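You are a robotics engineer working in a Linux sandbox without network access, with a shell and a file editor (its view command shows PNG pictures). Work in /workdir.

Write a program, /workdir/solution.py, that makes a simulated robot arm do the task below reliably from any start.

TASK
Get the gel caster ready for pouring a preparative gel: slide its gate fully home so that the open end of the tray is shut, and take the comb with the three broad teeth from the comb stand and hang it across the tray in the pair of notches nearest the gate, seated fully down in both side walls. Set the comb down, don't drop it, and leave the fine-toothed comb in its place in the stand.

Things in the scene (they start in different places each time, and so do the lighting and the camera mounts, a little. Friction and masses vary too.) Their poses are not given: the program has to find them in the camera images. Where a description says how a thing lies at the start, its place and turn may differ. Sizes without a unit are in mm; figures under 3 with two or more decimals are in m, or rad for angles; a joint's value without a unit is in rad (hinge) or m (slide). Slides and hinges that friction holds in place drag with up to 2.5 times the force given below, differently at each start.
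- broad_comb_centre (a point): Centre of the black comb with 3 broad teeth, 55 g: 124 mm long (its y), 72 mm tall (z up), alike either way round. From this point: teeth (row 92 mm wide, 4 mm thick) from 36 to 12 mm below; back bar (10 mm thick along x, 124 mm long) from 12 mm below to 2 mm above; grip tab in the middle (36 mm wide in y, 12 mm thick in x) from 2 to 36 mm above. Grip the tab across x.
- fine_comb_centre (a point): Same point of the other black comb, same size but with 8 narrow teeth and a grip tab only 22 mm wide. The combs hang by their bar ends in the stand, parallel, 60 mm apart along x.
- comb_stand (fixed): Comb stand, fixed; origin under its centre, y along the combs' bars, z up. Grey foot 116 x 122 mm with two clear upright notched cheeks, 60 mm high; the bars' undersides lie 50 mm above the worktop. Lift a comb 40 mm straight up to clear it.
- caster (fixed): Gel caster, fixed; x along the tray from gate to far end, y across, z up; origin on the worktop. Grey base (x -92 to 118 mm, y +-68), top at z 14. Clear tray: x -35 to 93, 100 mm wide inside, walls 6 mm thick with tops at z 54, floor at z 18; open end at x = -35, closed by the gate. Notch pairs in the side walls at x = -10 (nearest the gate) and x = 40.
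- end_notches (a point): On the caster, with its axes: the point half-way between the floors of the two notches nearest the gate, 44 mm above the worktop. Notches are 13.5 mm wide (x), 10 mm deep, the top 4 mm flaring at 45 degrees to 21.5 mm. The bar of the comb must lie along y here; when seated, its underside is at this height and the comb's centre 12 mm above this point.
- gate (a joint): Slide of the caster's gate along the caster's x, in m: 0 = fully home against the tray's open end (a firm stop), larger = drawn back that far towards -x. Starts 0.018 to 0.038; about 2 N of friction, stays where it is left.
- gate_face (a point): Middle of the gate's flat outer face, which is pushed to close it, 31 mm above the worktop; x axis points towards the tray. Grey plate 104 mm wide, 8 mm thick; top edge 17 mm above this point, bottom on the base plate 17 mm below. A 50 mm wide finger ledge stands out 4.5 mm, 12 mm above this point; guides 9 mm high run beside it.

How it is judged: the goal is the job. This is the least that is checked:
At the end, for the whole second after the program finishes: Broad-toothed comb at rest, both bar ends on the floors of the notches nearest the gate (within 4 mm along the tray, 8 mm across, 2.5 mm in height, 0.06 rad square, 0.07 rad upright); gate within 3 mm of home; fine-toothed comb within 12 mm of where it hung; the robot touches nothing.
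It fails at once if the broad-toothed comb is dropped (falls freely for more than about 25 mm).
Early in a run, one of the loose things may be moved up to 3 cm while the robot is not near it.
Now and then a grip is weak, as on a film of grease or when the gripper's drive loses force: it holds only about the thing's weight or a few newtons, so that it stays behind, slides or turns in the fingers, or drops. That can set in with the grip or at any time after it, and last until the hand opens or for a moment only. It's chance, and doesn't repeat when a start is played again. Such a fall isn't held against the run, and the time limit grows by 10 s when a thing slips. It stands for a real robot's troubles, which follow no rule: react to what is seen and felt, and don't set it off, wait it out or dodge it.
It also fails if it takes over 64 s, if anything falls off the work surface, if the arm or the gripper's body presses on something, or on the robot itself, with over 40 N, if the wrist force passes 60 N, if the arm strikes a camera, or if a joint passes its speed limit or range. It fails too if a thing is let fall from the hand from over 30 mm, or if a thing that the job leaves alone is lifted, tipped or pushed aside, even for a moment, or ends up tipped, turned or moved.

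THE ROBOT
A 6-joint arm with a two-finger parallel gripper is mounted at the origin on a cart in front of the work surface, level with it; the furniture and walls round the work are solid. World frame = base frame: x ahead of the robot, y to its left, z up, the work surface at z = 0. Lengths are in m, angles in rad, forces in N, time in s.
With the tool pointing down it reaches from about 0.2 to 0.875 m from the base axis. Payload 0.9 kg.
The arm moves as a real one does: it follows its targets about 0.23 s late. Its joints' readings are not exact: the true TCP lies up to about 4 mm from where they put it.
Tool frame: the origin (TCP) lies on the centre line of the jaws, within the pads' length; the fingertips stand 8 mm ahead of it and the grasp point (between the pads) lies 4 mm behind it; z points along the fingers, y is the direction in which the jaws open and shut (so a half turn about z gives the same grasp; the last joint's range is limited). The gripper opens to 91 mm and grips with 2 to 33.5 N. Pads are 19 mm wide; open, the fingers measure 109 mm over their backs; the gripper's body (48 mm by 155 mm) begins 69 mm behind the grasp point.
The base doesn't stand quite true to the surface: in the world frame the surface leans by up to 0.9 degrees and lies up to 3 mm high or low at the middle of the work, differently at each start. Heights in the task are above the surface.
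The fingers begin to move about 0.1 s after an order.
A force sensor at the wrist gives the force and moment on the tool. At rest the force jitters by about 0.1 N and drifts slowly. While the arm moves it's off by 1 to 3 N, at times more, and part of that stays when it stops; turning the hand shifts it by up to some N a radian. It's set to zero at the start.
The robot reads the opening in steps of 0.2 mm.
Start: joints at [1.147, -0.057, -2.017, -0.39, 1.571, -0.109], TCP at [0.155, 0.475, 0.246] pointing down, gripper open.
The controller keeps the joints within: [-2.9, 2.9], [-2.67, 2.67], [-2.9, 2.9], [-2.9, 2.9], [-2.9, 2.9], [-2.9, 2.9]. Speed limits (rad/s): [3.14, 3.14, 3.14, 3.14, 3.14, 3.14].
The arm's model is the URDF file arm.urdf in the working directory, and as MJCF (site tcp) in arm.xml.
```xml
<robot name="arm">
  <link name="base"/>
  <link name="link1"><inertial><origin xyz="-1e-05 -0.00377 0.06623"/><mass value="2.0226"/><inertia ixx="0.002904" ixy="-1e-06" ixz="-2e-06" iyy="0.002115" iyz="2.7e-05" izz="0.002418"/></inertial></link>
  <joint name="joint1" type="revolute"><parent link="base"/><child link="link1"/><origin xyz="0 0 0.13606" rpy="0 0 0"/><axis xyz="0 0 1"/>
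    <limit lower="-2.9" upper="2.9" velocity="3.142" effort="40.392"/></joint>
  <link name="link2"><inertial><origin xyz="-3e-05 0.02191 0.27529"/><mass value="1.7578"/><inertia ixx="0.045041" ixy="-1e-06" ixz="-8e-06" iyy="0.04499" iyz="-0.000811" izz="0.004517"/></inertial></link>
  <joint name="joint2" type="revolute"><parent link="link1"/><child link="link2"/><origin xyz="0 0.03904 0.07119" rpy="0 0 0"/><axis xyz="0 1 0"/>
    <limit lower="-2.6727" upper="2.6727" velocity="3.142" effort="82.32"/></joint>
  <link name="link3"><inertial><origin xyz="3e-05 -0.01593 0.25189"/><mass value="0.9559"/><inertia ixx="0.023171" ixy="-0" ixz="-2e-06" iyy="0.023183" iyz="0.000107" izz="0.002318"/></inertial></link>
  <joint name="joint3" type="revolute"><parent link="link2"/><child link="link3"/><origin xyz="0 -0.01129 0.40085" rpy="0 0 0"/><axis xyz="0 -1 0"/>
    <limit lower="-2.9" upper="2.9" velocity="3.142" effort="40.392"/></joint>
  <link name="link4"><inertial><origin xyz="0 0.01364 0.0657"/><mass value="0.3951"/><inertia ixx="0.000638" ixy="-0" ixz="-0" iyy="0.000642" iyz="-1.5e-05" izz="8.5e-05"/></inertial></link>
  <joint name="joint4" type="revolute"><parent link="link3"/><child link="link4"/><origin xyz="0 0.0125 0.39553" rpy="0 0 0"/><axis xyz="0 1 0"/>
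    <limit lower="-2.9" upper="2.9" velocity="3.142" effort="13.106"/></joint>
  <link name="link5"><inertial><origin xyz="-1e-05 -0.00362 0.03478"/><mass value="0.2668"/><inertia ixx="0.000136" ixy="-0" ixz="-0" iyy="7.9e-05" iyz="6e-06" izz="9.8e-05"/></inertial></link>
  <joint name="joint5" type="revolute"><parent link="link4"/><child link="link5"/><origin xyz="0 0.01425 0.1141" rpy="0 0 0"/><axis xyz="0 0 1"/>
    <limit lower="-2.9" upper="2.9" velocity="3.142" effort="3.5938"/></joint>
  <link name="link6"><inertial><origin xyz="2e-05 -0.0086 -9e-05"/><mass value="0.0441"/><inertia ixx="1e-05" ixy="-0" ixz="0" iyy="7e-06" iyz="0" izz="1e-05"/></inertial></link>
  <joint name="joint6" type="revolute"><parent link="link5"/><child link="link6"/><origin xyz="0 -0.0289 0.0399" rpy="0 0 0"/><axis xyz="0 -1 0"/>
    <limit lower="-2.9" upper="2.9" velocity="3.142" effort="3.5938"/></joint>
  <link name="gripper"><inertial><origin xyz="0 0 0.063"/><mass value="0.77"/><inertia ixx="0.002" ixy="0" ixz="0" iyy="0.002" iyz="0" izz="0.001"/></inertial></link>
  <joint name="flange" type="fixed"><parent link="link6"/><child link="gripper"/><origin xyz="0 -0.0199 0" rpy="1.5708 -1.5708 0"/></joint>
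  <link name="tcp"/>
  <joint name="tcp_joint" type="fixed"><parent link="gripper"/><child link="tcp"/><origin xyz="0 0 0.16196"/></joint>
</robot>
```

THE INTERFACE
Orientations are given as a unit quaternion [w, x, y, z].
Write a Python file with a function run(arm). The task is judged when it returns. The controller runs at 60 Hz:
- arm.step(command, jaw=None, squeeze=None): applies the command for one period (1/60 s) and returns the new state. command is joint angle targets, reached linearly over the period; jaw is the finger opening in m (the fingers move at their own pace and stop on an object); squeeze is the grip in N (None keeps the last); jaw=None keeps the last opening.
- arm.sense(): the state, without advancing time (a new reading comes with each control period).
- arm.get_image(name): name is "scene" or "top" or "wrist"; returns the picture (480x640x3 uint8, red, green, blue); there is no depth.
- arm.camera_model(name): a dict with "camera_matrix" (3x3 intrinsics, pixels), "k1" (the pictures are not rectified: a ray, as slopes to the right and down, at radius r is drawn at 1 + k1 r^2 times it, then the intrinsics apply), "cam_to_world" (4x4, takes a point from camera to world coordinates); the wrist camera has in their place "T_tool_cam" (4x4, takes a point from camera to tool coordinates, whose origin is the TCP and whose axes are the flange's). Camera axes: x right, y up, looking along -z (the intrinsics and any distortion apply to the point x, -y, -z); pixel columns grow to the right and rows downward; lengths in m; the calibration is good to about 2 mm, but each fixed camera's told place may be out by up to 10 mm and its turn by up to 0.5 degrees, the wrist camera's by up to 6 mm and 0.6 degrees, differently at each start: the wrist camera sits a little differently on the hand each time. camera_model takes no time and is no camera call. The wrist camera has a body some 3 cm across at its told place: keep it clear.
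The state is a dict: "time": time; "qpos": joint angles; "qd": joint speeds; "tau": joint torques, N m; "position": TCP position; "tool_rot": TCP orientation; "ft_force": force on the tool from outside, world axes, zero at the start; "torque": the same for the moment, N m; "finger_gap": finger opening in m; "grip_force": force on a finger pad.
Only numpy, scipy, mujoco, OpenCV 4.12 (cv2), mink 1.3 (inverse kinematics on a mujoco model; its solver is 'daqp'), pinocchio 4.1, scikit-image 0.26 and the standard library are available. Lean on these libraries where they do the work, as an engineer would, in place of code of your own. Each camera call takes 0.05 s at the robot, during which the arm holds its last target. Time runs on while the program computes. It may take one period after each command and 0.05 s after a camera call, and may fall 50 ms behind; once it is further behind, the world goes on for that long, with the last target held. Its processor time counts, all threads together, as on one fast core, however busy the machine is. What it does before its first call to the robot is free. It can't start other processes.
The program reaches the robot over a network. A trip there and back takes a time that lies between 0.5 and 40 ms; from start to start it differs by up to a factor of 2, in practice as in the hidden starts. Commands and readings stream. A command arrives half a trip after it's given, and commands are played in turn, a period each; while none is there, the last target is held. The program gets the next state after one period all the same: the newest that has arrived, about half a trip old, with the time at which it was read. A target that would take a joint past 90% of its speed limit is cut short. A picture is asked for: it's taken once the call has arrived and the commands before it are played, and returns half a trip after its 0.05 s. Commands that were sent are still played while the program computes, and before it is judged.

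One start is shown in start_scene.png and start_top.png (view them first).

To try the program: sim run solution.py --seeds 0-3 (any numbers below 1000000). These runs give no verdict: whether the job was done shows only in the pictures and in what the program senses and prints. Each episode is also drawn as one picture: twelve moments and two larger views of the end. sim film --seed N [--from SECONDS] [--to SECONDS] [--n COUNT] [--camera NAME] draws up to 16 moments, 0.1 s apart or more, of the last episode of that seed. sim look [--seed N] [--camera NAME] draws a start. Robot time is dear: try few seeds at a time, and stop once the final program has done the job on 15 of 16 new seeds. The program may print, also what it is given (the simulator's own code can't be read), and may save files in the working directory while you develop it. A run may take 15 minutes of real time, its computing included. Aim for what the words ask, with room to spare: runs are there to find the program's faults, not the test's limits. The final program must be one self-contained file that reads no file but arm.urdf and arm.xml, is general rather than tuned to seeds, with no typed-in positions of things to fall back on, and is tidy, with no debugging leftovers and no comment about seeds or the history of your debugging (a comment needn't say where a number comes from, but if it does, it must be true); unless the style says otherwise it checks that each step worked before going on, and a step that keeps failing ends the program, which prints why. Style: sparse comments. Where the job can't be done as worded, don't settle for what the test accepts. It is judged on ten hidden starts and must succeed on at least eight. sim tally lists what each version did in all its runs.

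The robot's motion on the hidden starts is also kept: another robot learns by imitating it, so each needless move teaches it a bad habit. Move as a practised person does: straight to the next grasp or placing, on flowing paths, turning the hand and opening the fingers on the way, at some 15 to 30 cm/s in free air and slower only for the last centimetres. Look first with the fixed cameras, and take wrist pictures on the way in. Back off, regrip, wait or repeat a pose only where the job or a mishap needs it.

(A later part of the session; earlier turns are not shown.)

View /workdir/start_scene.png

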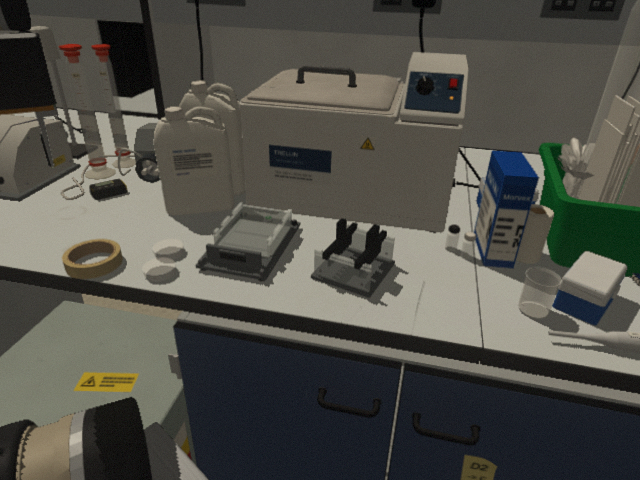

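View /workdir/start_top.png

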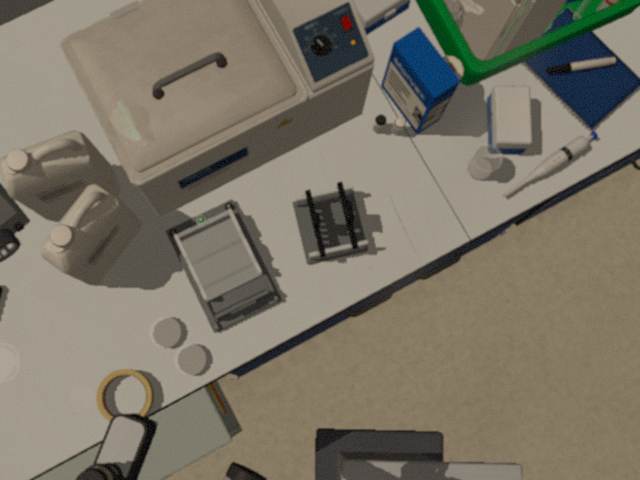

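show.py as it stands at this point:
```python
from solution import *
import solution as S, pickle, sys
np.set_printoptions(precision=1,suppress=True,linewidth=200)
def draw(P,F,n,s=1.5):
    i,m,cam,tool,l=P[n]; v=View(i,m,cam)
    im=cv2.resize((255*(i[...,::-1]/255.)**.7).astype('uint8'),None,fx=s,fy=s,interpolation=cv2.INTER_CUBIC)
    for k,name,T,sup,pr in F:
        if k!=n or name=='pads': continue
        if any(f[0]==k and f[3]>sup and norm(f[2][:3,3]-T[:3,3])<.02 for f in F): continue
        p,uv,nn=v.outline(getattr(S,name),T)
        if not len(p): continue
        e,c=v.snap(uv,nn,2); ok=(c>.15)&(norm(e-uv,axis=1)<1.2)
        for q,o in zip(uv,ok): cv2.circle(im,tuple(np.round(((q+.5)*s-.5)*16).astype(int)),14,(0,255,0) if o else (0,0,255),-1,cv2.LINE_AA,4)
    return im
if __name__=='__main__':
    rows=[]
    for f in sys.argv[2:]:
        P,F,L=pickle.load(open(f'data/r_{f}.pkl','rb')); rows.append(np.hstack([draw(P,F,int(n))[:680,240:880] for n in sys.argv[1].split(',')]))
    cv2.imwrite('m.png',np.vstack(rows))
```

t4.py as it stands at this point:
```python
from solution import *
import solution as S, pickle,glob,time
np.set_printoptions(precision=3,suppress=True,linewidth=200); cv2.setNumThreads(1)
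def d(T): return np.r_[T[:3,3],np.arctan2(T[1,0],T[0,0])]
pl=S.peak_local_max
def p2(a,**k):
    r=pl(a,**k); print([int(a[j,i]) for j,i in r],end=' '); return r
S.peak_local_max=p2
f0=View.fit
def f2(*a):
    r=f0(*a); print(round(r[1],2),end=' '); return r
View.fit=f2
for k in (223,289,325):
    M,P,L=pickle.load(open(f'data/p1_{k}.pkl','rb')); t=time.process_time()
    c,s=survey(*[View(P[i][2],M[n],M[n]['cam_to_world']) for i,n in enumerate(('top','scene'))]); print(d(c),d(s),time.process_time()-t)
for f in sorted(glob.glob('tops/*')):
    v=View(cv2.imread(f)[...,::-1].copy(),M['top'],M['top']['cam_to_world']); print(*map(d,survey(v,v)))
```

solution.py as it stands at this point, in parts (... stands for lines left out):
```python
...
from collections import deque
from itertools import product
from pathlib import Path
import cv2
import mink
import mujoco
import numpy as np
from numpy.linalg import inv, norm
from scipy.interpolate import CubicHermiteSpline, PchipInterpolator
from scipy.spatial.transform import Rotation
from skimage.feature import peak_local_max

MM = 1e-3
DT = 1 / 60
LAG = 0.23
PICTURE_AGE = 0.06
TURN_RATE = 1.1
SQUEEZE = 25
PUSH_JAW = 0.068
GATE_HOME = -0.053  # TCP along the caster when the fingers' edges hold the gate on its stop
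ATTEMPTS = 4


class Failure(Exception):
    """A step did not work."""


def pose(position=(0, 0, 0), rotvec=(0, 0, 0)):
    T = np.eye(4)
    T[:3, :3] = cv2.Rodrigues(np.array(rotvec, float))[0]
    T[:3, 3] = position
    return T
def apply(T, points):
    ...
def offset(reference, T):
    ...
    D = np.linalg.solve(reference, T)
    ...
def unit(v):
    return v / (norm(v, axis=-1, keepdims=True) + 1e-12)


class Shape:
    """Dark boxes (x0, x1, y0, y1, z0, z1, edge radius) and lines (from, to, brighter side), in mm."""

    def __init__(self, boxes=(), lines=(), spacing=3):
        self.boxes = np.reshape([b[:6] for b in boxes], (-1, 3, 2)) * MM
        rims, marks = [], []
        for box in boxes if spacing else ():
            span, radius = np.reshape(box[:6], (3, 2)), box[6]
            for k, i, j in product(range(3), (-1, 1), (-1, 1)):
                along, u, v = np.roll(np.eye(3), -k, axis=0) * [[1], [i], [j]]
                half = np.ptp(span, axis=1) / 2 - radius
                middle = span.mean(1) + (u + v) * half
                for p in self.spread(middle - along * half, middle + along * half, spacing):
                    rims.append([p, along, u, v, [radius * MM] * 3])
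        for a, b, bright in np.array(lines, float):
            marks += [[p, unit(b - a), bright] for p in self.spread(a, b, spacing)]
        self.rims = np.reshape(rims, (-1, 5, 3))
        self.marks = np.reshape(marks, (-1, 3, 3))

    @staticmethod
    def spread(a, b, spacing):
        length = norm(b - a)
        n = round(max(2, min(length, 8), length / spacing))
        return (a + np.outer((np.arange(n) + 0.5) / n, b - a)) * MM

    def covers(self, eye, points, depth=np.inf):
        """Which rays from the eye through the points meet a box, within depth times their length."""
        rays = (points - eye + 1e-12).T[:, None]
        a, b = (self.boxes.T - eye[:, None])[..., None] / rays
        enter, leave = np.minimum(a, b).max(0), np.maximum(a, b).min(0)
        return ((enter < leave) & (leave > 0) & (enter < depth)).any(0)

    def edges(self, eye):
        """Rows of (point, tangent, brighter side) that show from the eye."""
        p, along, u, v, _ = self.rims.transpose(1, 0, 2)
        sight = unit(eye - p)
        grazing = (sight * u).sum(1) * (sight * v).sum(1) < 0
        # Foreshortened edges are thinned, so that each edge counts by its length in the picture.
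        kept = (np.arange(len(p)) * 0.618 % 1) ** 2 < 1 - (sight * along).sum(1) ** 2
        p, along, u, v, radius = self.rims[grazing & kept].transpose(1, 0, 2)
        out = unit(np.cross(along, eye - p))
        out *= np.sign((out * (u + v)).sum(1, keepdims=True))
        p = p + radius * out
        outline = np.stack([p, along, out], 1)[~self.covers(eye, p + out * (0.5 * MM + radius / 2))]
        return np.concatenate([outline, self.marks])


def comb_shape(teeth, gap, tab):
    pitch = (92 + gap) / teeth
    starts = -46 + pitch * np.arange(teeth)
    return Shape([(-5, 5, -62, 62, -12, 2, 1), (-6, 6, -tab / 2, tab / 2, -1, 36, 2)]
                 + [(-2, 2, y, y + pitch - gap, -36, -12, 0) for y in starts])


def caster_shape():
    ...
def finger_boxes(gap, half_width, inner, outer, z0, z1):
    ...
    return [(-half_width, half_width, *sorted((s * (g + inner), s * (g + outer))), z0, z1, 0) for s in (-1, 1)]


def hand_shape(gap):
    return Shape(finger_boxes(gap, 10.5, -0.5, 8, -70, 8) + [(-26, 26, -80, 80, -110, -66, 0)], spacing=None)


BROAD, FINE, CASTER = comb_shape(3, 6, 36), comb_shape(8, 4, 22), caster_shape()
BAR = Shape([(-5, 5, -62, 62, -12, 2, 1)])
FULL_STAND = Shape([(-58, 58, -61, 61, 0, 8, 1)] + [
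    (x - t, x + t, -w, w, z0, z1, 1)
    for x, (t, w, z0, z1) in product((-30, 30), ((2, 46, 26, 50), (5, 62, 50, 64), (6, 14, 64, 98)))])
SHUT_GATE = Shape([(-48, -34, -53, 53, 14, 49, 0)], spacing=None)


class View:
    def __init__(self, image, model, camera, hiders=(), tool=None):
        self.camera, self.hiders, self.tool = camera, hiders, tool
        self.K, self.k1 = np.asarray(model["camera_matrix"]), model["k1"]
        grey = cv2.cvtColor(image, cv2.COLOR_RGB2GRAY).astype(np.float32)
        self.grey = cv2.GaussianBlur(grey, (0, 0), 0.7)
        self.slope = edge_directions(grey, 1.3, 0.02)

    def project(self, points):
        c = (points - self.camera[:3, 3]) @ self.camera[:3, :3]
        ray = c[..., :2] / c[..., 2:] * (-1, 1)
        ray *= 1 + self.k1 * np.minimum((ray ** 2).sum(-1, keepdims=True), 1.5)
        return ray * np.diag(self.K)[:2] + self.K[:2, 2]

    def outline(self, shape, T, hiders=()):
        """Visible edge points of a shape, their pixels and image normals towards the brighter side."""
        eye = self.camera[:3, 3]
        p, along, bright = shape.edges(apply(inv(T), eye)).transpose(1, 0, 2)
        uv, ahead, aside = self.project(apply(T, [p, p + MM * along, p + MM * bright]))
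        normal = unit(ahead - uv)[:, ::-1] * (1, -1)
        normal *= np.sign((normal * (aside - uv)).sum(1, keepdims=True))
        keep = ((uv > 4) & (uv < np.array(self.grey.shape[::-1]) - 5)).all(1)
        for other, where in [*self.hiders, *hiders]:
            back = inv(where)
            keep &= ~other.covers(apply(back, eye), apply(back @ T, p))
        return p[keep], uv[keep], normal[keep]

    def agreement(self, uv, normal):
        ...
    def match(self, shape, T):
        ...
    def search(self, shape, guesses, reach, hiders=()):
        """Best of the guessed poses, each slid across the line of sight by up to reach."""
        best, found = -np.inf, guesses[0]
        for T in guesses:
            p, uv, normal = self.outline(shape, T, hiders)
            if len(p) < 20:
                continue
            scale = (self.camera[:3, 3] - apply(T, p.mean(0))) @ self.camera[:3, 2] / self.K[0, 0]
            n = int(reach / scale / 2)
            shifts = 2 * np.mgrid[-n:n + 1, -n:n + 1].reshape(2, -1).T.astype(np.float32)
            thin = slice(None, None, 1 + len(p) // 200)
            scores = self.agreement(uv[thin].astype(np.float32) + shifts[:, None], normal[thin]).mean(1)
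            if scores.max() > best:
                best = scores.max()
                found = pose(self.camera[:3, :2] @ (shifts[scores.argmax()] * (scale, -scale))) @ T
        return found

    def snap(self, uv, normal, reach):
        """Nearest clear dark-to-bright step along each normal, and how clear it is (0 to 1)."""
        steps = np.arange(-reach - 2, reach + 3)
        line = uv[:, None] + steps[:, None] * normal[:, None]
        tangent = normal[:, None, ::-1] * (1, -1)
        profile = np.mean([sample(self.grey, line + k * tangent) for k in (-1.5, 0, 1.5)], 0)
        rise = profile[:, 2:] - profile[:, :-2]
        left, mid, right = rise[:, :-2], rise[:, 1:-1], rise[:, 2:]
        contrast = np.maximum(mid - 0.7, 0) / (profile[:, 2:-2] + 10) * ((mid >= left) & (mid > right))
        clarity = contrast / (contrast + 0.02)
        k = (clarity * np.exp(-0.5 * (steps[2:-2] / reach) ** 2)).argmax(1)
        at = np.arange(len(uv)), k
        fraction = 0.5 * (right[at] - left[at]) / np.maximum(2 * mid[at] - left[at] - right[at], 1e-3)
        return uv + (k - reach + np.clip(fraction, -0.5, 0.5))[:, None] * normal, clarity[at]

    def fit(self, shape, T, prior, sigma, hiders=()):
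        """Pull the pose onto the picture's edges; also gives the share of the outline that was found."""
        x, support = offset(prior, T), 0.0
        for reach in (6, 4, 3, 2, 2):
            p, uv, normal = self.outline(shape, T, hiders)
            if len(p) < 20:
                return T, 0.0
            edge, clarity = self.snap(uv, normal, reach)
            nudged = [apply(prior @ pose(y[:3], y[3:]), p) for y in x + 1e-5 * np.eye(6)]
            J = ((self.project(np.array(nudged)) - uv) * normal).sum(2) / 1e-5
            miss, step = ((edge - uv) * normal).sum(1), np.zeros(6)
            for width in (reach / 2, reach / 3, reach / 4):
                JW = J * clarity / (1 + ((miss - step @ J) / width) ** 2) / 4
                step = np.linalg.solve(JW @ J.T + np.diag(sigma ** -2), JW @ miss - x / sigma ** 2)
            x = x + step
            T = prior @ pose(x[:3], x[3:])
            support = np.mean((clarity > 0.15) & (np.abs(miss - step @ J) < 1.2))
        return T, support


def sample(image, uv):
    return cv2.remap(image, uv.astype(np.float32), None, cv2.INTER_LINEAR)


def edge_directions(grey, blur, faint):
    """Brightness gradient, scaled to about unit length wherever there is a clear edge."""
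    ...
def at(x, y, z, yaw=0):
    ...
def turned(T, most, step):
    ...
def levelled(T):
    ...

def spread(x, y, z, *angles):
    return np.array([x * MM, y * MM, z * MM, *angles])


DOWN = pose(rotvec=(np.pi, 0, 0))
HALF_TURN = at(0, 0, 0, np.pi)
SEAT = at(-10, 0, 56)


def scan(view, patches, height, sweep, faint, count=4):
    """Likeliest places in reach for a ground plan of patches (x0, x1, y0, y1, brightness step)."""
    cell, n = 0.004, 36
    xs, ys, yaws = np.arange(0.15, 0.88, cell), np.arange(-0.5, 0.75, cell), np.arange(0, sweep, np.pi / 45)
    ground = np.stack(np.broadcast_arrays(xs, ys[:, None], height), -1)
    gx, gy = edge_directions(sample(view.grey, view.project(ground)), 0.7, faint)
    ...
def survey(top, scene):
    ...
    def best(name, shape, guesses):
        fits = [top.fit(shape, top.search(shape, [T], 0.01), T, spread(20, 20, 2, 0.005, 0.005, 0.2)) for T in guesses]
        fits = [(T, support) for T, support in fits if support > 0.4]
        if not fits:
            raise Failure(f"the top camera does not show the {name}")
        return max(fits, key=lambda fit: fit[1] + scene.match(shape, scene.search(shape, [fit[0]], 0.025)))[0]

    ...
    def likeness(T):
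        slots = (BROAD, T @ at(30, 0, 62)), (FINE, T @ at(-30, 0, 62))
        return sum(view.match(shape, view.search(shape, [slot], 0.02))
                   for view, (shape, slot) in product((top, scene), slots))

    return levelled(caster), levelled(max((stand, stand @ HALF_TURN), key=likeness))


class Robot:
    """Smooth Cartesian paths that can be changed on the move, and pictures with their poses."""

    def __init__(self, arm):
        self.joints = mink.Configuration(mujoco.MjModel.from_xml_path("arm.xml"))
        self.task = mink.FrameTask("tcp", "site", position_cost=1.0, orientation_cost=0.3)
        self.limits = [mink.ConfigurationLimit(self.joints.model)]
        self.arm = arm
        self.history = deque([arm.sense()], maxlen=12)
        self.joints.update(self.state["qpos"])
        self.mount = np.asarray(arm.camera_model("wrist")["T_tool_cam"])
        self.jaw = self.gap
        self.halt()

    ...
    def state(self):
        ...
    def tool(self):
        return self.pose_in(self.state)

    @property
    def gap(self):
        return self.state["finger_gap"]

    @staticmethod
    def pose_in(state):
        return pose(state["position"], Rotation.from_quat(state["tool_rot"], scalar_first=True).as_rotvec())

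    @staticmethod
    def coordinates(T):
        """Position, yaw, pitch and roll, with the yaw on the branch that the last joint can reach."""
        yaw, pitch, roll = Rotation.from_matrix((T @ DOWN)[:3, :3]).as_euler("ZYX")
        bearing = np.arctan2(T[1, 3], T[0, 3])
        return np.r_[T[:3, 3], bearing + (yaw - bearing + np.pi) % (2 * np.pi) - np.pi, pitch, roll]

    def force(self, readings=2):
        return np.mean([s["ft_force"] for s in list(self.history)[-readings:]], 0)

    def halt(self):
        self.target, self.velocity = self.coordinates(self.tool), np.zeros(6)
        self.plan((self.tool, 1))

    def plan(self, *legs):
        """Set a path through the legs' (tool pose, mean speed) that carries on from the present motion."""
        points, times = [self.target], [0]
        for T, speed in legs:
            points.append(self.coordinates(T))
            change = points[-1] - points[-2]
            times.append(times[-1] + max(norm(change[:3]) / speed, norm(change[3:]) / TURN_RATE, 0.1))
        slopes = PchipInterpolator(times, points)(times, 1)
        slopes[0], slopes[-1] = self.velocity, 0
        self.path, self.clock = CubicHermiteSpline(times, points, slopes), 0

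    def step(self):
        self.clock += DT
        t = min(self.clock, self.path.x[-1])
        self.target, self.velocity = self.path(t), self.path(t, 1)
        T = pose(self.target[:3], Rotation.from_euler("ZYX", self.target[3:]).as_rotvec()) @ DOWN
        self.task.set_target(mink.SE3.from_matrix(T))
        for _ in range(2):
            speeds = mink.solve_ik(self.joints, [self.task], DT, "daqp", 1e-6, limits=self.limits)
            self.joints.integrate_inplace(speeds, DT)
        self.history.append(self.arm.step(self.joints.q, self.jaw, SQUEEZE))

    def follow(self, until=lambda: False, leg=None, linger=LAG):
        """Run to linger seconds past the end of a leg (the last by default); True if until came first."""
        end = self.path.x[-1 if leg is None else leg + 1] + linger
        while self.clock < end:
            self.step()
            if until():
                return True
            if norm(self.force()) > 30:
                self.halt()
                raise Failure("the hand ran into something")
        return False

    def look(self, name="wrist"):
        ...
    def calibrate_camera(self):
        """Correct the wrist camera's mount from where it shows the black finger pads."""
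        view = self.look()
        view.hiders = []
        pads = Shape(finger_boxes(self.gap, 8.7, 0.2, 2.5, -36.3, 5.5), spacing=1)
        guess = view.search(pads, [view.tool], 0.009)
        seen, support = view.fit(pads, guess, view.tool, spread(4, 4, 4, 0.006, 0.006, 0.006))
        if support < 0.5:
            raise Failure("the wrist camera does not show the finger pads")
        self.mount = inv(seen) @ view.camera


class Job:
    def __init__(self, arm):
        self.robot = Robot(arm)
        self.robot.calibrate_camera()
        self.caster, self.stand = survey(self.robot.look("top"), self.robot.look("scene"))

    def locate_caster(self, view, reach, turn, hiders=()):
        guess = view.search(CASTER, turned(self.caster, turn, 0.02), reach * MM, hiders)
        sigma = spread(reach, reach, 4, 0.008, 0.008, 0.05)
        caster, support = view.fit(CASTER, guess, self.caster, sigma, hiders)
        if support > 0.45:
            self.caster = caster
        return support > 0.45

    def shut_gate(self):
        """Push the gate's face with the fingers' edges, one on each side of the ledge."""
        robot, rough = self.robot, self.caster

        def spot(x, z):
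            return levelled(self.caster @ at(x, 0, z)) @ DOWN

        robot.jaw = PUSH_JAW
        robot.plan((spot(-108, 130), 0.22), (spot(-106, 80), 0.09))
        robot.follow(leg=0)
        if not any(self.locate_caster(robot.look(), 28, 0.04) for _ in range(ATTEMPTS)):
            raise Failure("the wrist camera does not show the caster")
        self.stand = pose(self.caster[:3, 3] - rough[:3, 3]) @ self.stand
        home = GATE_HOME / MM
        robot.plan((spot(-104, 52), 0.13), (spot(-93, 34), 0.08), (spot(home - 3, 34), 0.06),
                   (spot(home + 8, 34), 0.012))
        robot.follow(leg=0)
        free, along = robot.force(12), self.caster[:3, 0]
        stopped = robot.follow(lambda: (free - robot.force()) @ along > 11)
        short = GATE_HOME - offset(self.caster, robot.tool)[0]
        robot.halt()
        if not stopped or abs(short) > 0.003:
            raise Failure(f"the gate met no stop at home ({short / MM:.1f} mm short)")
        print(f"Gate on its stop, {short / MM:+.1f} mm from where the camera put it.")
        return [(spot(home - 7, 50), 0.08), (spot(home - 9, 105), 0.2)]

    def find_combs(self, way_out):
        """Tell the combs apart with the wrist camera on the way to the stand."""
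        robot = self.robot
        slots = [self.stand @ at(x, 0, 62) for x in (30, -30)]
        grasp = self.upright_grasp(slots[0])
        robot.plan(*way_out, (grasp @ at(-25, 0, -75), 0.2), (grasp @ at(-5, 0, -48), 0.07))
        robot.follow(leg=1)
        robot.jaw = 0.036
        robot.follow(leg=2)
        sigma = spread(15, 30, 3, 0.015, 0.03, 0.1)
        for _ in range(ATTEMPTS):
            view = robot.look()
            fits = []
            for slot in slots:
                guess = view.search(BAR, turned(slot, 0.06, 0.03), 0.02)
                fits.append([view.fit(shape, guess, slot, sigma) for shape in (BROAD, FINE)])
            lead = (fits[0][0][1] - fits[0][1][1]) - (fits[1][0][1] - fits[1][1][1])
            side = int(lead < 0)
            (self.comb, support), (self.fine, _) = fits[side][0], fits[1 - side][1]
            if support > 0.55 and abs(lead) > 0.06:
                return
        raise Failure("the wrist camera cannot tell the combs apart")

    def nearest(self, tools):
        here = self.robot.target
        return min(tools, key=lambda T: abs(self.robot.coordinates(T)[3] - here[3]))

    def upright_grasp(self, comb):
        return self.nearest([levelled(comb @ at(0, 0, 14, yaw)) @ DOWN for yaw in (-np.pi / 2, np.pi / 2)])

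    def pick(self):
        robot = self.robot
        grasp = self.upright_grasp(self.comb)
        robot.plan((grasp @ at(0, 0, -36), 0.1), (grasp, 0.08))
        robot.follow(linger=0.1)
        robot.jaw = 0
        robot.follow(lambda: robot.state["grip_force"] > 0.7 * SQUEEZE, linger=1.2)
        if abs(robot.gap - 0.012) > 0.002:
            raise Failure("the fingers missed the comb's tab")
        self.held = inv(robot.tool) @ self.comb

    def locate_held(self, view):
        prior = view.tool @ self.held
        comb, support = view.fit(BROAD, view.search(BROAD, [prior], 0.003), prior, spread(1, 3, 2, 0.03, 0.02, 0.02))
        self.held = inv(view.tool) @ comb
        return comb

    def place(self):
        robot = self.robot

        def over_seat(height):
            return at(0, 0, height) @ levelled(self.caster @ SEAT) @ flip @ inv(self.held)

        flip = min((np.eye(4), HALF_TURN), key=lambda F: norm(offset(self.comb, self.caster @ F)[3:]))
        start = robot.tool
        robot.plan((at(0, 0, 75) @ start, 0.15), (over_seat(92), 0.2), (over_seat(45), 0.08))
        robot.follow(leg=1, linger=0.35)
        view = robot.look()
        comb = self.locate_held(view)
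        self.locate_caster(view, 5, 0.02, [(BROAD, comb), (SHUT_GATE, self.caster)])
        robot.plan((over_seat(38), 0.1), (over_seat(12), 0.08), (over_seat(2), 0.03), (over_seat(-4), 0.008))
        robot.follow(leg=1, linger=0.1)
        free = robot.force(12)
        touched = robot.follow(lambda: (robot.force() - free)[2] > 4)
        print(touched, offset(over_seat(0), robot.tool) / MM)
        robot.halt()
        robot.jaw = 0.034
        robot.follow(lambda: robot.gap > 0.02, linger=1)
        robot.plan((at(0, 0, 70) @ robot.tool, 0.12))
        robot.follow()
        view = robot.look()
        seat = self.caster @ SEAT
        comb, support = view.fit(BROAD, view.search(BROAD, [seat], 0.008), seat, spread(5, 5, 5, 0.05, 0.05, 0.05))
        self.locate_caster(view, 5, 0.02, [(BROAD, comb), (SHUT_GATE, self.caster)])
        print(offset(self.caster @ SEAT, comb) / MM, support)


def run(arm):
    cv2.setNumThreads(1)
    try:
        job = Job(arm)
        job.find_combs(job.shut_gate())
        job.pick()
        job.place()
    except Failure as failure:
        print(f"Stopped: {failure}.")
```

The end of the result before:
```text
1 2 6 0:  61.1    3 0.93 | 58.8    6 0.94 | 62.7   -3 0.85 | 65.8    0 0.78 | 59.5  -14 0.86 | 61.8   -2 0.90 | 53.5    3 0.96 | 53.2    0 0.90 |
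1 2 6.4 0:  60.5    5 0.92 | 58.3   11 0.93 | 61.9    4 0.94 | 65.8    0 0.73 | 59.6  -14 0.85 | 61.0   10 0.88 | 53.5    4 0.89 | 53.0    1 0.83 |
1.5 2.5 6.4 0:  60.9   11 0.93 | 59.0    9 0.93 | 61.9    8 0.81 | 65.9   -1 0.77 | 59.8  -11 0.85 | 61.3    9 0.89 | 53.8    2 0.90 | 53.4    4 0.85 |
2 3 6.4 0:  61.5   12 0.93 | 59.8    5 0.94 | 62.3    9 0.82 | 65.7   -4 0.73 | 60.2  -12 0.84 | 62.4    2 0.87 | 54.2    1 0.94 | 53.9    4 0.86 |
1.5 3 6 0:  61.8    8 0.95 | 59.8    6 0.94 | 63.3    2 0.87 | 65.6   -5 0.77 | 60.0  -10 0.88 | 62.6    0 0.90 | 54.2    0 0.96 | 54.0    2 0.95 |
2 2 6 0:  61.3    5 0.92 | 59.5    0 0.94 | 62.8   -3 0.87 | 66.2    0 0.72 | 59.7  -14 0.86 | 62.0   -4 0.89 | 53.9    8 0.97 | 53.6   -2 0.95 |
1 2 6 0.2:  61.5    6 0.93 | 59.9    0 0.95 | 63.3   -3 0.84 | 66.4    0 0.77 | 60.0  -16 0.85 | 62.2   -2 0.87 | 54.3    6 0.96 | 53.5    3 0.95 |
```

```bash
cd /workdir; python - <<'E'
s=open('solution.py').read()
s=s.replace("-12, 2, 1), (-6, 6, -tab / 2, tab / 2, -1, 36, 2)]","-12, 2, 1.5), (-6, 6, -tab / 2, tab / 2, -1, 36, 3)]")
s=s.replace("-12, 2, 1)])","-12, 2, 1.5)])")
s=s.replace("SQUEEZE = 25\nPUSH_JAW = 0.068\nGATE_HOME = -0.053  # TCP along","ACCELERATION = 0.6\nSQUEEZE = 18\nGATE_HOME = -53  # mm, TCP along")
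s=s.replace('''    """A step did not work."""
''','''    """The job cannot go on."""


class Mishap(Exception):
    """A step went wrong and may be tried again."""
''')
a=s.index("    def fit(self"); b=s.index("def sample(")
s=s[:a]+'''
def fit(views, shape, T, prior, sigma, hiders=()):
    """Pull the pose onto the pictures' edges; also gives the share of the outline that was found."""
    x, support = offset(prior, T), 0.0
    for reach in (6, 4, 3, 2, 2):
        nudged = [prior @ pose(y[:3], y[3:]) for y in x + 1e-5 * np.eye(6)]
        rows = []
        for view in views:
            p, uv, normal = view.outline(shape, T, hiders)
            if len(p) >= 20:
                moved = view.project(np.array([apply(N, p) for N in nudged])) - uv
                rows.append(((moved * normal).sum(2) / 1e-5, *view.snap(uv, normal, reach)))
        if not rows:
            return T, 0.0
        J, miss, clarity = map(np.hstack, zip(*rows))
        step = np.zeros(6)
        for width in (reach / 2, reach / 3, reach / 4):
            JW = J * clarity / (1 + ((miss - step @ J) / width) ** 2) / 4
            step = np.linalg.solve(JW @ J.T + np.diag(sigma ** -2), JW @ miss - x / sigma ** 2)
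        x = x + step
        T = prior @ pose(x[:3], x[3:])
        support = np.mean((clarity > 0.15) & (np.abs(miss - step @ J) < 1.2))
    return T, support


'''+s[b:]
s=s.replace("return uv + (k - reach + np.clip(fraction, -0.5, 0.5))[:, None] * normal, clarity[at]","return k - reach + np.clip(fraction, -0.5, 0.5), clarity[at]")
s=s.replace('"""Nearest clear dark','"""Distance to the nearest clear dark')
s=s.replace("top.fit(shape,","fit([top], shape,").replace("view.fit(pads,","fit([view], pads,")
s=s.replace('''SHUT_GATE = Shape([(-48, -34, -53, 53, 14, 49, 0)], spacing=None)
''','''SHUT_GATE = Shape([(-48, -34, -53, 53, 14, 49, 0)], spacing=None)
SHUT_SEAL = Shape(lines=[((-36.5, -48, 48), (-36.5, 48, 48), (-1, 0, 0))], spacing=1)
CASTER_BULK = Shape([(-92, 118, -68, 68, 0, 18, 0), (-35, 93, 50, 56, 0, 54, 0), (-35, 93, -56, -50, 0, 54, 0),
                     (87, 93, -56, 56, 0, 54, 0), (-48, -35, -52, 52, 0, 48, 0),
                     (-900, 900, -900, 900, -900, 0, 0)], spacing=None)
STAND_BULK = Shape([(-60, 60, -63, 63, 0, 8, 0), (-56, 56, 47, 59, 0, 60, 0), (-56, 56, -59, -47, 0, 60, 0)],
                   spacing=None)
''')
s=s.replace('''    def edges(self, eye):''','''    def distance(self, points):
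        """Least distance from any of the points to the boxes."""
        points = points[:, None]
        return norm(points - np.clip(points, self.boxes[..., 0], self.boxes[..., 1]), axis=2).min()

    def edges(self, eye):''')
s=s.replace('''            times.append(times[-1] + max(norm(change[:3]) / speed, norm(change[3:]) / TURN_RATE, 0.1))
''','''            duration = max(norm(change[:3]) / speed, norm(change[3:]) / TURN_RATE, 0.1)
            if len(times) == 1:
                duration += norm(change[:3] / duration - self.velocity[:3]) / ACCELERATION / 2
            times.append(times[-1] + duration)
''')
s=s.replace('''    def halt(self):
        self.target, self.velocity = self.coordinates(self.tool), np.zeros(6)
        self.plan((self.tool, 1))
''','''    def halt(self, relief=(0, 0, 0)):
        here = pose(relief) @ self.tool
        self.target, self.velocity = self.coordinates(here), np.zeros(6)
        self.plan((here, 1))

    def solve(self, joints, T, rounds):
        self.task.set_target(mink.SE3.from_matrix(T))
        for _ in range(rounds):
            joints.integrate_inplace(mink.solve_ik(joints, [self.task], DT, "daqp", 1e-6, limits=self.limits), DT)

    def can_reach(self, T):
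        """Whether the pose is in range without folding the wrist back towards the forearm."""
        joints = mink.Configuration(self.joints.model, self.joints.q)
        for x in np.linspace(self.target, self.coordinates(T), 8):
            self.solve(joints, self.pose_at(x), 2)
        return norm(self.task.compute_error(joints)) < MM and abs(joints.q[3]) < 2.45 and abs(joints.q[5]) < 2.8
''')
s=s.replace('''    def force(self''','''    @staticmethod
    def pose_at(x):
        return pose(x[:3], Rotation.from_euler("ZYX", x[3:]).as_rotvec()) @ DOWN

    def force(self''')
a=s.index("        T = pose(self.target[:3]"); b=s.index("        self.history.append(self.arm.step")
s=s[:a]+"        self.solve(self.joints, self.pose_at(self.target), 2)\n"+s[b:]
s=s.replace("        self.jaw = self.gap\n","        self.jaw, self.holding = self.gap, None\n")
s=s.replace('''            if until():
''','''            if self.holding and self.gap < self.holding - 0.004:
                raise Mishap("the comb slipped out of the fingers")
            if until():
''')
s=s.replace("class Robot:",'''def find_fallen(view, near, hiders):
    """Fits of the broad comb in any attitude, started where its silhouette matches the picture best."""
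    shrink, rim = 4, 4
    dark = -np.log(cv2.resize(view.grey, None, fx=1 / shrink, fy=1 / shrink, interpolation=cv2.INTER_AREA) + 10)
    corners = np.array([list(product(*box)) for box in BROAD.boxes])
    eye, matches = view.camera[:3, 3], []
    for angles in product(range(0, 180, 10), (-20, 0, 20), (-110, -90, -70, -45, -20, 0, 20, 45, 70, 90, 110)):
        T = pose((*near[:2], 0.035), Rotation.from_euler("ZXY", angles, degrees=True).as_rotvec())
        pixels = view.project(apply(T, corners)) / shrink
        origin = pixels.min((0, 1)) - rim
        body = np.zeros((np.ptp(pixels, (0, 1)) + 2 * rim + 1).astype(int)[::-1], np.float32)
        for box in np.int32(pixels - origin):
            cv2.fillConvexPoly(body, cv2.convexHull(box), 1)
        around = cv2.dilate(body, None, iterations=rim - 1)
        _, score, _, place = cv2.minMaxLoc(
            cv2.matchTemplate(dark, unit((body - around * body.sum() / around.sum()).ravel()).reshape(body.shape),
                              cv2.TM_CCORR))
        shift = (place - origin) * shrink * view.pixel_size(T[:3, 3])
        matches.append((score, pose(view.camera[:3, :2] @ (shift * (1, -1))) @ T))
    fits = []
    for _, T in sorted(matches, key=lambda match: -match[0])[:16]:
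        ray = unit(eye - T[:3, 3])
        T = view.search(BROAD, [pose(ray * rise * MM) @ T for rise in range(-30, 41, 14)], 0.008, hiders)
        for _ in range(3):
            T, support = fit([view], BROAD, T, T, LOOSE, hiders)
        fits.append((T, support))
    return fits


class Robot:''')
s=s.replace("(self.camera[:3, 3] - apply(T, p.mean(0))) @ self.camera[:3, 2] / self.K[0, 0]","self.pixel_size(apply(T, p.mean(0)))")
s=s.replace('''    def outline(''','''    def pixel_size(self, point):
        return (self.camera[:3, 3] - point) @ self.camera[:3, 2] / self.K[0, 0]

    def outline(''')
s=s.replace("SEAT = at(-10, 0, 56)\n","SEAT = at(-10, 0, 56)\nLOOSE = spread(20, 20, 20, 0.3, 0.3, 0.3)\n")
s=s.replace('''BROAD, FINE, CASTER =''','''def hand_points(gap):
    """Points that fill the fingers, the gripper's body and the camera."""
    boxes = (finger_boxes(gap, 9.5, 0, 6, -20, 8) + finger_boxes(gap, 10, 0, 10, -73, -20)
             + [(-28, 28, -82, 82, -160, -69, 0), (45, 88, -45, 0, -160, -120, 0)])
    return MM * np.vstack([list(product(*np.linspace(b[0:6:2], b[1:6:2], 6).T)) for b in boxes])


BROAD, FINE, CASTER =''')
s=s[:s.index("class Job:")]+'''class Job:
    def __init__(self, arm):
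        self.robot = Robot(arm)
        self.robot.calibrate_camera()
        self.caster, self.stand = survey(self.robot.look("top"), self.robot.look("scene"))
        self.comb = self.fine = None
        self.held = self.flip = None  # the comb in the tool's frame, and which way round it will be seated
        self.way_out = []

    def locate_caster(self, view, reach, turn, hiders=()):
        guess = view.search(CASTER, turned(self.caster, turn, 0.02), reach * MM, hiders)
        sigma = spread(reach, reach, 4, 0.008, 0.008, 0.05)
        caster, support = fit([view], CASTER, guess, self.caster, sigma, hiders)
        if support > 0.45:
            self.caster = caster
        return support > 0.45

    def push_gate(self):
        """Push the gate's face with the fingers' edges, one on each side of the ledge."""
        robot, rough = self.robot, self.caster

        def spot(x, z):
            return levelled(self.caster @ at(x, 0, z)) @ DOWN

        robot.jaw = 0.068
        robot.plan(*self.way_out, (spot(-108, 130), 0.22), (spot(-106, 80), 0.09))
        robot.follow(leg=len(self.way_out))
        self.way_out = []
        if not self.locate_caster(robot.look(), 28, 0.04):
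            raise Mishap("the wrist camera does not show the caster")
        self.stand = pose(self.caster[:3, 3] - rough[:3, 3]) @ self.stand
        robot.plan((spot(-104, 52), 0.13), (spot(-95, 34), 0.08), (spot(GATE_HOME - 4, 34), 0.055),
                   (spot(GATE_HOME + 8, 34), 0.01))
        robot.follow(leg=0)
        free, along = robot.force(12), self.caster[:3, 0]
        stopped = robot.follow(lambda: (free - robot.force()) @ along > 10)
        short = GATE_HOME - offset(self.caster, robot.tool)[0] / MM
        robot.halt(relief=-2 * MM * along)
        self.way_out = [(robot.tool @ at(-8, 0, -12), 0.08), (robot.tool @ at(-10, 0, -71), 0.2)]
        if not stopped or abs(short) > 3:
            raise Mishap(f"the push ended {short:.1f} mm short of the gate's home")
        print(f"Gate on its stop, {short:+.1f} mm from where the camera put the stop.")

    def shut_gate(self):
        for _ in range(ATTEMPTS):
            try:
                return self.push_gate()
            except Mishap as mishap:
                print(f"Mishap: {mishap}.")
        raise Failure("the gate does not go home")

    def find_combs(self):
        """Tell the combs apart with the wrist camera on the way in to the stand."""
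        robot = self.robot
        slots = [self.stand @ at(x, 0, 62) for x in (30, -30)]
        grasp = slots[0] @ self.upright_grip(slots[0])
        robot.plan(*self.way_out, (grasp @ at(-25, 0, -75), 0.2), (grasp @ at(-5, 0, -48), 0.07))
        self.way_out = []
        robot.follow(leg=1)
        robot.jaw = 0.036
        robot.follow(leg=2)
        sigma = spread(15, 15, 3, 0.015, 0.03, 0.1)
        for _ in range(ATTEMPTS):
            view = robot.look()
            bars = [view.search(BAR, turned(slot, 0.06, 0.03), 0.022) for slot in slots]
            broad, fine = ([fit([view], shape, bar, slot, sigma) for bar, slot in zip(bars, slots)]
                           for shape in (BROAD, FINE))
            lead = broad[0][1] + fine[1][1] - broad[1][1] - fine[0][1]
            side = int(lead < 0)
            if broad[side][1] > 0.55 and abs(lead) > 0.06:
                self.comb, self.fine = broad[side][0], fine[1 - side][0]
                self.stand[:2, 3] = (self.comb + self.fine)[:2, 3] / 2
                return
            robot.plan((grasp @ at(-40, 0, -75), 0.1))
            robot.follow()
        raise Failure("the wrist camera cannot tell the combs apart")

    def upright_grip(self, comb):
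        """The tool in the comb's frame, straight down on the tab with the lesser turn of the hand."""
        grips = [at(0, 0, 14, yaw) @ DOWN for yaw in (-np.pi / 2, np.pi / 2)]
        return min(grips, key=lambda grip: self.turn_between(self.robot.tool, comb @ grip))

    def turn_between(self, a, b):
        return abs(self.robot.coordinates(b)[3] - self.robot.coordinates(a)[3])

    def seat(self, flip):
        return levelled(self.caster @ SEAT) @ flip

    def has_room(self, hand, tool):
        """Whether the hand can come in to this pose; it must not lean far over the bench behind the caster."""
        things = (CASTER_BULK, self.caster, 0.002), (STAND_BULK, self.stand, 0.002), (FINE, self.fine, 0.006)
        return -tool[:3, 2] @ self.caster[:3, 0] < 0.42 and all(
            shape.distance(apply(inv(where) @ tool @ at(0, 0, -back), hand)) > margin
            for back, (shape, where, margin) in product((0, 15, 40), things))

    def fallen_grasp(self):
        """A grip across the tab's faces or edges, swung so that the hand has room both here and at the seat."""
        robot, options = self.robot, []
        hands = {width: hand_points(width + 0.018) for width in (0.012, 0.036)}
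        for quarter, swing, height, back in product(range(4), range(-60, 61, 5), (19, 25), (0, 3, 6, 9)):
            grip = (at(0, 0, height, quarter * np.pi / 2) @ DOWN
                    @ pose(rotvec=(0, np.radians(swing), 0)) @ at(0, 0, -back))
            tool, width = self.comb @ grip, 0.012 if quarter % 2 else 0.036
            lean = np.degrees(np.arccos(min(1, -tool[2, 2])))
            if lean < 55:
                cost = max(lean, abs(swing)) + 3 * back + height + width / MM + 5 * self.turn_between(robot.tool, tool)
                options.append((cost, grip, width))
        for _, grip, width in sorted(options, key=lambda option: option[0]):
            if self.has_room(hands[width], self.comb @ grip) and robot.can_reach(self.comb @ grip):
                for flip in self.flips(grip):
                    tool = self.seat(flip) @ grip
                    if self.has_room(hands[width], tool) and robot.can_reach(tool):
                        return grip, width, flip
        raise Failure("the comb lies where the hand has no safe grasp on its tab")

    def flips(self, grip):
        return sorted((np.eye(4), HALF_TURN), key=lambda F: self.turn_between(self.comb @ grip, self.seat(F) @ grip))

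    def pick(self):
        robot = self.robot
        if self.comb[2, 2] > np.cos(0.12):
            self.comb = levelled(self.comb)
            grip, width = self.upright_grip(self.comb), 0.012
            self.flip, robot.jaw = self.flips(grip)[0], 0.036
        else:
            views = [robot.look()]
            grip, width, _ = self.fallen_grasp()
            robot.jaw = width + 0.018
            robot.plan((at(0, 0, 70) @ self.comb @ grip @ at(0, 0, -55), 0.15))
            robot.follow(linger=0.4)
            views.append(robot.look())
            self.comb, _ = fit(views, BROAD, views[1].search(BROAD, [self.comb], 0.004), self.comb, LOOSE,
                               [(FINE, self.fine)])
            grip, width, self.flip = self.fallen_grasp()
            robot.jaw = width + 0.018
        grasp, free = self.comb @ grip, robot.force(12)
        robot.plan((grasp @ at(0, 0, -40), 0.12), (grasp, 0.08))
        if robot.follow(lambda: norm(robot.force() - free) > 10, linger=0.12):
            robot.halt(relief=(0, 0, 0.003))
            raise Mishap("the fingers met something on the way to the tab")
        robot.jaw = 0
        gripped = robot.follow(lambda: robot.state["grip_force"] > 0.7 * SQUEEZE, linger=1)
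        if not gripped or abs(robot.gap - width) > 0.003:
            raise Mishap("the fingers have no firm hold of the tab")
        self.held, robot.holding = inv(grip), robot.gap

    def locate_held(self, view):
        """Update the comb's pose in the fingers, where it can only slide and turn between the pads."""
        prior, across = view.tool @ self.held, np.abs(self.held[1, :3])
        sigma = np.r_[0.003 - 0.0025 * across, 0.005 + 0.025 * across]
        comb, support = fit([view], BROAD, prior, prior, sigma)
        if support < 0.75:
            guesses = [at(0, 0, -slide) @ view.tool @ pose(rotvec=(0, swing, 0)) @ self.held
                       for slide, swing in product(range(0, 28, 4), np.linspace(-0.5, 0.5, 11))]
            guess = max(guesses, key=lambda T: view.match(BROAD, T))
            slipped, better = fit([view], BROAD, guess, guess, sigma)
            if better > support + 0.1:
                comb, support = slipped, better
        if support > 0.45:
            self.held = inv(view.tool) @ comb
        return offset(prior, view.tool @ self.held)

    def holding_at(self, comb, height):
        return at(0, 0, height) @ comb @ inv(self.held)

    def lower(self, comb):
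        """Bring the comb down to this pose until it bears; returns how many mm above it that was."""
        robot = self.robot
        robot.plan(*[(self.holding_at(comb, height), speed)
                     for height, speed in ((42, 0.11), (12, 0.08), (2, 0.035), (-5, 0.011))])
        robot.follow(leg=0, linger=0.15)
        free = robot.force(6)
        robot.follow(lambda: (robot.force(3) - free)[2] > 4)
        robot.halt()
        return (robot.tool - self.holding_at(comb, 0))[2, 3] / MM

    def carry(self):
        """Lift the comb and take it over the notches, high enough to pass the other comb."""
        robot = self.robot
        seat = self.seat(self.flip)
        rise = (seat - self.comb)[2, 3] / MM + 86
        robot.plan((self.holding_at(self.comb, rise), 0.15), (self.holding_at(seat, 98), 0.2),
                   (self.holding_at(seat, 50), 0.09))
        robot.follow(leg=0, linger=0.05)
        slip = self.locate_held(robot.look())
        if norm(slip[:3]) > 0.006 or norm(slip[3:]) > 0.12 or robot.state["grip_force"] < 0.4 * SQUEEZE:
            self.lower(self.comb)
            raise Mishap("the grip was giving way, so the comb was put back")
        robot.follow(leg=1, linger=0.35)

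    def set_down(self):
        robot = self.robot
        for _ in range(ATTEMPTS):
            view = robot.look()
            self.locate_held(view)
            self.locate_caster(view, 5, 0.02, [(BROAD, view.tool @ self.held), (SHUT_GATE, self.caster)])
            seat = self.seat(self.flip)
            if self.lower(seat) < 3:
                return
            self.locate_held(robot.look())
            height = offset(seat, robot.tool @ self.held)[2] / MM
            if height < 5:
                return
            print(f"Mishap: the comb caught {height:.0f} mm above its seat.")
            robot.plan((self.holding_at(seat, 50), 0.1))
            robot.follow()
        raise Failure("the comb does not go into the notches")

    def let_go(self):
        """Open the fingers and draw back to where the wrist camera shows what was held."""
        robot = self.robot
        robot.jaw, robot.holding = max(robot.holding or robot.gap, 0.012) + 0.02, None
        robot.plan((robot.tool, 0.15))
        robot.follow(lambda: robot.gap > robot.jaw - 0.014, linger=0.6)
        clear = robot.tool @ at(0, 0, -35)
        above = levelled(at(0, 0, max(10, 140 - clear[2, 3] / MM)) @ clear @ DOWN) @ DOWN
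        robot.plan((clear, 0.12), (above, 0.12))
        robot.follow()

    def find_comb_again(self):
        """Look for the comb in its seat and where it last was, then from higher up for wherever it fell."""
        robot, hiders = self.robot, [(FINE, self.fine)]
        view, sigma = robot.look(), spread(8, 8, 5, 0.05, 0.05, 0.05)
        for place in (self.caster @ SEAT, self.comb):
            if norm((place - view.tool)[:2, 3]) < 0.07:
                comb, support = fit([view], BROAD, view.search(BROAD, [place], 0.006, hiders), place, sigma, hiders)
                if support > 0.7:
                    self.comb = comb
                    return view
        near = view.tool[:3, 3]
        robot.jaw = 0.09
        for aside in (0, 70, -70):
            robot.plan((view.tool @ at(-35, 20 + aside, near[2] / MM - 205), 0.15))
            robot.follow(linger=0.4)
            overview = robot.look()
            fits = [(T, support) for T, support in find_fallen(overview, near, hiders)
                    if support > 0.7 and norm((T - self.fine)[:2, 3]) > 0.012]
            if fits:
                self.comb = max(fits, key=lambda found: found[1] + overview.match(BROAD, found[0]))[0]
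                return overview
        raise Failure("the broad comb is not to be seen")

    def seat_comb(self):
        """Move the comb until a picture shows it seated; returns that picture."""
        for _ in range(ATTEMPTS):
            try:
                self.pick()
                self.carry()
                self.set_down()
            except Mishap as mishap:
                print(f"Mishap: {mishap}.")
            self.let_go()
            view = self.find_comb_again()
            self.locate_caster(view, 3, 0, [(BROAD, self.comb), (SHUT_GATE, self.caster)])
            error = min((offset(self.caster @ SEAT, self.comb @ flip) for flip in (np.eye(4), HALF_TURN)), key=norm)
            if (np.abs(error) < spread(3.5, 6, 4, 0.05, 0.07, 0.05)).all():
                print(f"Comb seated, seen off by {(error[:3] / MM).round(1)} mm and {error[3:].round(3)} rad.")
                return view
        raise Failure("the comb is still not seated")

    def gate_looks_shut(self, view):
        return max(view.match(SHUT_SEAL, self.caster @ at(x, 0, 0)) for x in np.linspace(-2, 2, 9)) > 0.3


def run(arm):
    cv2.setNumThreads(1)
    try:
        job = Job(arm)
        job.shut_gate()
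        job.find_combs()
        if not job.gate_looks_shut(job.seat_comb()):
            print("Mishap: the gate no longer looks shut.")
            job.shut_gate()
            job.robot.plan(*job.way_out)
            job.robot.follow()
    except Failure as failure:
        print(f"Stopped: {failure}.")
'''
open('solution.py','w').write(s)
h=open('harness.txt').read()
h=h.replace("run, View.fit","run, fit").replace("def fit(self,","def fit(views,").replace("    r=_fit(self,","    self=views[-1]; r=_fit(views,").replace("View.fit=fit\n","")
h=h.replace("and VERBOSE:","and VERBOSE and (sigma is not LOOSE or len(views)>1):").replace("precision=1","precision=3").replace("offset(prior,r[0])*1000","(offset(prior,r[0])*1000).round(1)")
h+='''
_fg=Job.fallen_grasp
def fg(s):
    print('comb in caster',offset(s.caster,s.comb)[:3]*1000,'tab dir',(inv(s.caster)@s.comb)[:3,2],'bar',(inv(s.caster)@s.comb)[:3,1]); r=_fg(s); print('grasp',r[1],r[0][:3,3]*1000,r[0][:3,2],(inv(s.caster)@s.comb@r[0])[:3,2]); return r
Job.fallen_grasp=fg
_gl=Job.gate_looks_shut
def gl(s,view):
    print('seal',np.round([view.match(SHUT_SEAL, s.caster @ at(x, 0, 0)) for x in np.linspace(-4,4,17)],1)); return _gl(s,view)
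Job.gate_looks_shut=gl
'''
open('harness.txt','w').write(h)
t=open('show.py').read().replace("norm(e-uv,axis=1)","abs(e)"); open('show.py','w').write(t)
E
cat solution.py harness.txt > dev.py; sim run dev.py --seeds 3-6
```

```text
seed 3: ran (14.0 s, 0.57 s of it while the program computed)
  peaks (forces smoothed over 0.04 s; joint_speed as a share of its limit): {'wrist_N': 22.9, 'joint_speed': 0.42}
  printed:
    0 0 pads [ 0.7 -0.1 -1.9  4.4 -1.1  1.9] 0.91
    3 2.54 CASTER [ 3.  10.8 -2.8 -1.1 -2.3  8.7] 0.79
    Gate on its stop, +0.1 mm from where the camera put the stop.
    4 6.1 BROAD [ 0.2  0.8 -0.9 -4.8 -4.3  9.7] 0.82
    4 6.1 BROAD [-0.8 -1.1 -0.9 -2.6 16.4  2.6] 0.69
    4 6.1 FINE [ 0.2  0.7 -1.1 -1.3 -6.   9.6] 0.73
    4 6.1 FINE [-0.4 -1.   0.4  4.6 17.5  0.7] 0.89
    5 8.18 BROAD [-0.2 -1.1  0.8 -6.6  0.6 -0.6] 0.85
    6 9.88 BROAD [-0.1  0.4 -0.8  2.4  1.6  0.2] 0.9
    6 9.88 CASTER [ 0.9 -2.1  0.1 -2.7 -6.1 -2.3] 0.68
    7 12.55 BROAD [ 1.5 -0.2 -2.  -2.5 -1.7  3.3] 0.96
    7 12.55 CASTER [ 0.1 -0.  -1.3 -1.3 -3.3  1.1] 0.66
    Comb seated, seen off by [ 1.6 -0.2 -0.7] mm and [-0.001  0.002  0.002] rad.
    seal [-0.   0.   0.1  0.3  0.5  0.7  0.8  0.9  0.8  0.1 -0.7 -0.9 -0.9 -0.9 -0.8 -0.7 -0.4]
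    data/r_88652202.pkl
seed 4: ran (14.52 s, 0.48 s of it while the program computed)
  peaks (forces smoothed over 0.04 s; joint_speed as a share of its limit): {'wrist_N': 21.61, 'joint_speed': 0.38}
  printed:
    0 0 pads [ 1.9 -0.2  5.   3.7 -1.  -1.3] 0.91
    3 3.38 CASTER [ 7.3 -2.8  3.1  1.9  2.4 17.4] 0.75
    Gate on its stop, -0.5 mm from where the camera put the stop.
    4 7.16 BROAD [ 0.9 -0.6 -0.  -2.   9.  23.2] 0.95
    4 7.16 BROAD [ 0.5 -2.3 -0.3  0.1 15.2 23.5] 0.83
    4 7.16 FINE [ 0.9 -0.6  0.1  0.1  8.8 23.4] 0.91
    4 7.16 FINE [ 0.4 -2.2 -0.7 -6.1 10.1 24.9] 0.92
    5 9.18 BROAD [ 0.1  0.4 -0.2 -3.8  0.2 -0.1] 0.82
    6 10.71 BROAD [ 0.1  0.1  0.1  0.1  0.2 -0.1] 0.77
    6 10.71 CASTER [0.3 0.  0.  2.6 2.3 0.6] 0.74
    7 13.14 BROAD [ 1.4 -0.4 -0.7 -8.5  0.3  4.6] 0.93
    7 13.14 CASTER [ 0.1 -0.2 -0.7 -0.3  0.8 -0.8] 0.76
    Comb seated, seen off by [ 1.2 -0.2  0. ] mm and [-0.008 -0.001  0.005] rad.
    seal [-0.2 -0.1 -0.   0.2  0.5  0.7  0.8  0.9  0.9  0.9  0.9  0.8  0.7  0.5  0.3  0.1 -0.3]
    data/r_88652927.pkl
seed 5: ran (13.54 s, 0.51 s of it while the program computed)
  peaks (forces smoothed over 0.04 s; joint_speed as a share of its limit): {'wrist_N': 24.0, 'joint_speed': 0.41}
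  printed:
    0 0 pads [ 4.4  1.2  2.7  2.3 -0.9  4.3] 0.89
    3 2.58 CASTER [ 0.2  3.4  0.1  6.3 -0.6 15.2] 0.71
    Gate on its stop, +0.4 mm from where the camera put the stop.
    4 6.17 BROAD [-3.5 -1.7 -2.1 -5.3 -7.1 18.8] 0.93
    4 6.17 BROAD [-2.9 -3.7 -1.4 -1.1 15.8 14.7] 0.66
    4 6.17 FINE [-3.6 -1.8 -2.2 -1.4 -8.  18. ] 0.86
    4 6.17 FINE [-3.  -3.7 -1.2  7.5 12.9 10.7] 0.85
    5 8.25 BROAD [-0.3  0.1  0.2 -2.7  1.9 -0.7] 0.97
    6 9.79 BROAD [ 0.  -0.1 -1.3  4.7  1.3  0.5] 0.88
    6 9.79 CASTER [ 0.8  0.1  0.4  3.  -3.2 -1.2] 0.71
    7 12.16 BROAD [ 2.1  0.6 -0.7  4.1 -3.8  3.2] 0.96
    7 12.16 CASTER [ 0.1  0.1 -0.8  2.  -3.2  1.3] 0.64
    Comb seated, seen off by [2.2 0.7 0.1] mm and [ 0.002 -0.001  0.002] rad.
    seal [-0.   0.   0.2  0.4  0.6  0.8  0.9  0.9  0.8 -0.3 -0.9 -0.9 -0.9 -0.9 -0.7 -0.5 -0.3]
    data/r_88652701.pkl
seed 6: ran (14.66 s, 0.51 s of it while the program computed)
  peaks (forces smoothed over 0.04 s; joint_speed as a share of its limit): {'wrist_N': 21.24, 'joint_speed': 0.41}
  printed:
    0 0 pads [ 0.1  1.5  1.1  3.1 -0.7 -1.7] 0.67
    3 3.49 CASTER [-0.1  6.3  5.6  6.6  3.   3.5] 0.73
    Gate on its stop, -0.6 mm from where the camera put the stop.
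    4 7.15 BROAD [ 2.4  1.2  1.1 -3.1 10.9  2.6] 0.94
    4 7.15 BROAD [ 0.7 -2.3  1.7 -2.  21.6 -0.8] 0.88
    4 7.15 FINE [ 2.4  1.2  1.2 -1.6 11.7  2.9] 0.88
    4 7.15 FINE [ 0.7 -2.2  1.2 -8.1 19.7  0.4] 0.94
    5 9.18 BROAD [ 0.1  0.3 -0.7 -4.7 -1.7  0. ] 0.95
    6 10.8 BROAD [ 0.1  0.1  0.4 -0.4 -0.4 -0.1] 0.75
    6 10.8 CASTER [0.9 0.1 0.4 3.4 0.3 1.5] 0.7
    7 13.28 BROAD [ 1.4 -0.2 -1.9  0.4  2.8  4.6] 0.92
    7 13.28 CASTER [ 0.1 -0.2 -1.5  1.3  1.1 -1. ] 0.7
    Comb seated, seen off by [ 1.2  0.  -0.4] mm and [-0.001  0.002  0.006] rad.
    seal [-0.2 -0.2 -0.   0.3  0.6  0.8  0.8  0.9  0.9  0.9  0.9  0.9  0.8  0.7  0.6  0.4 -0.1]
    data/r_88653429.pkl
seed 3 drawn, picture: /workdir/pics/film_11_3.png
seed 4 drawn, picture: /workdir/pics/film_11_4.png
seed 5 drawn, picture: /workdir/pics/film_11_5.png
seed 6 drawn, picture: /workdir/pics/film_11_6.png
4 run
```

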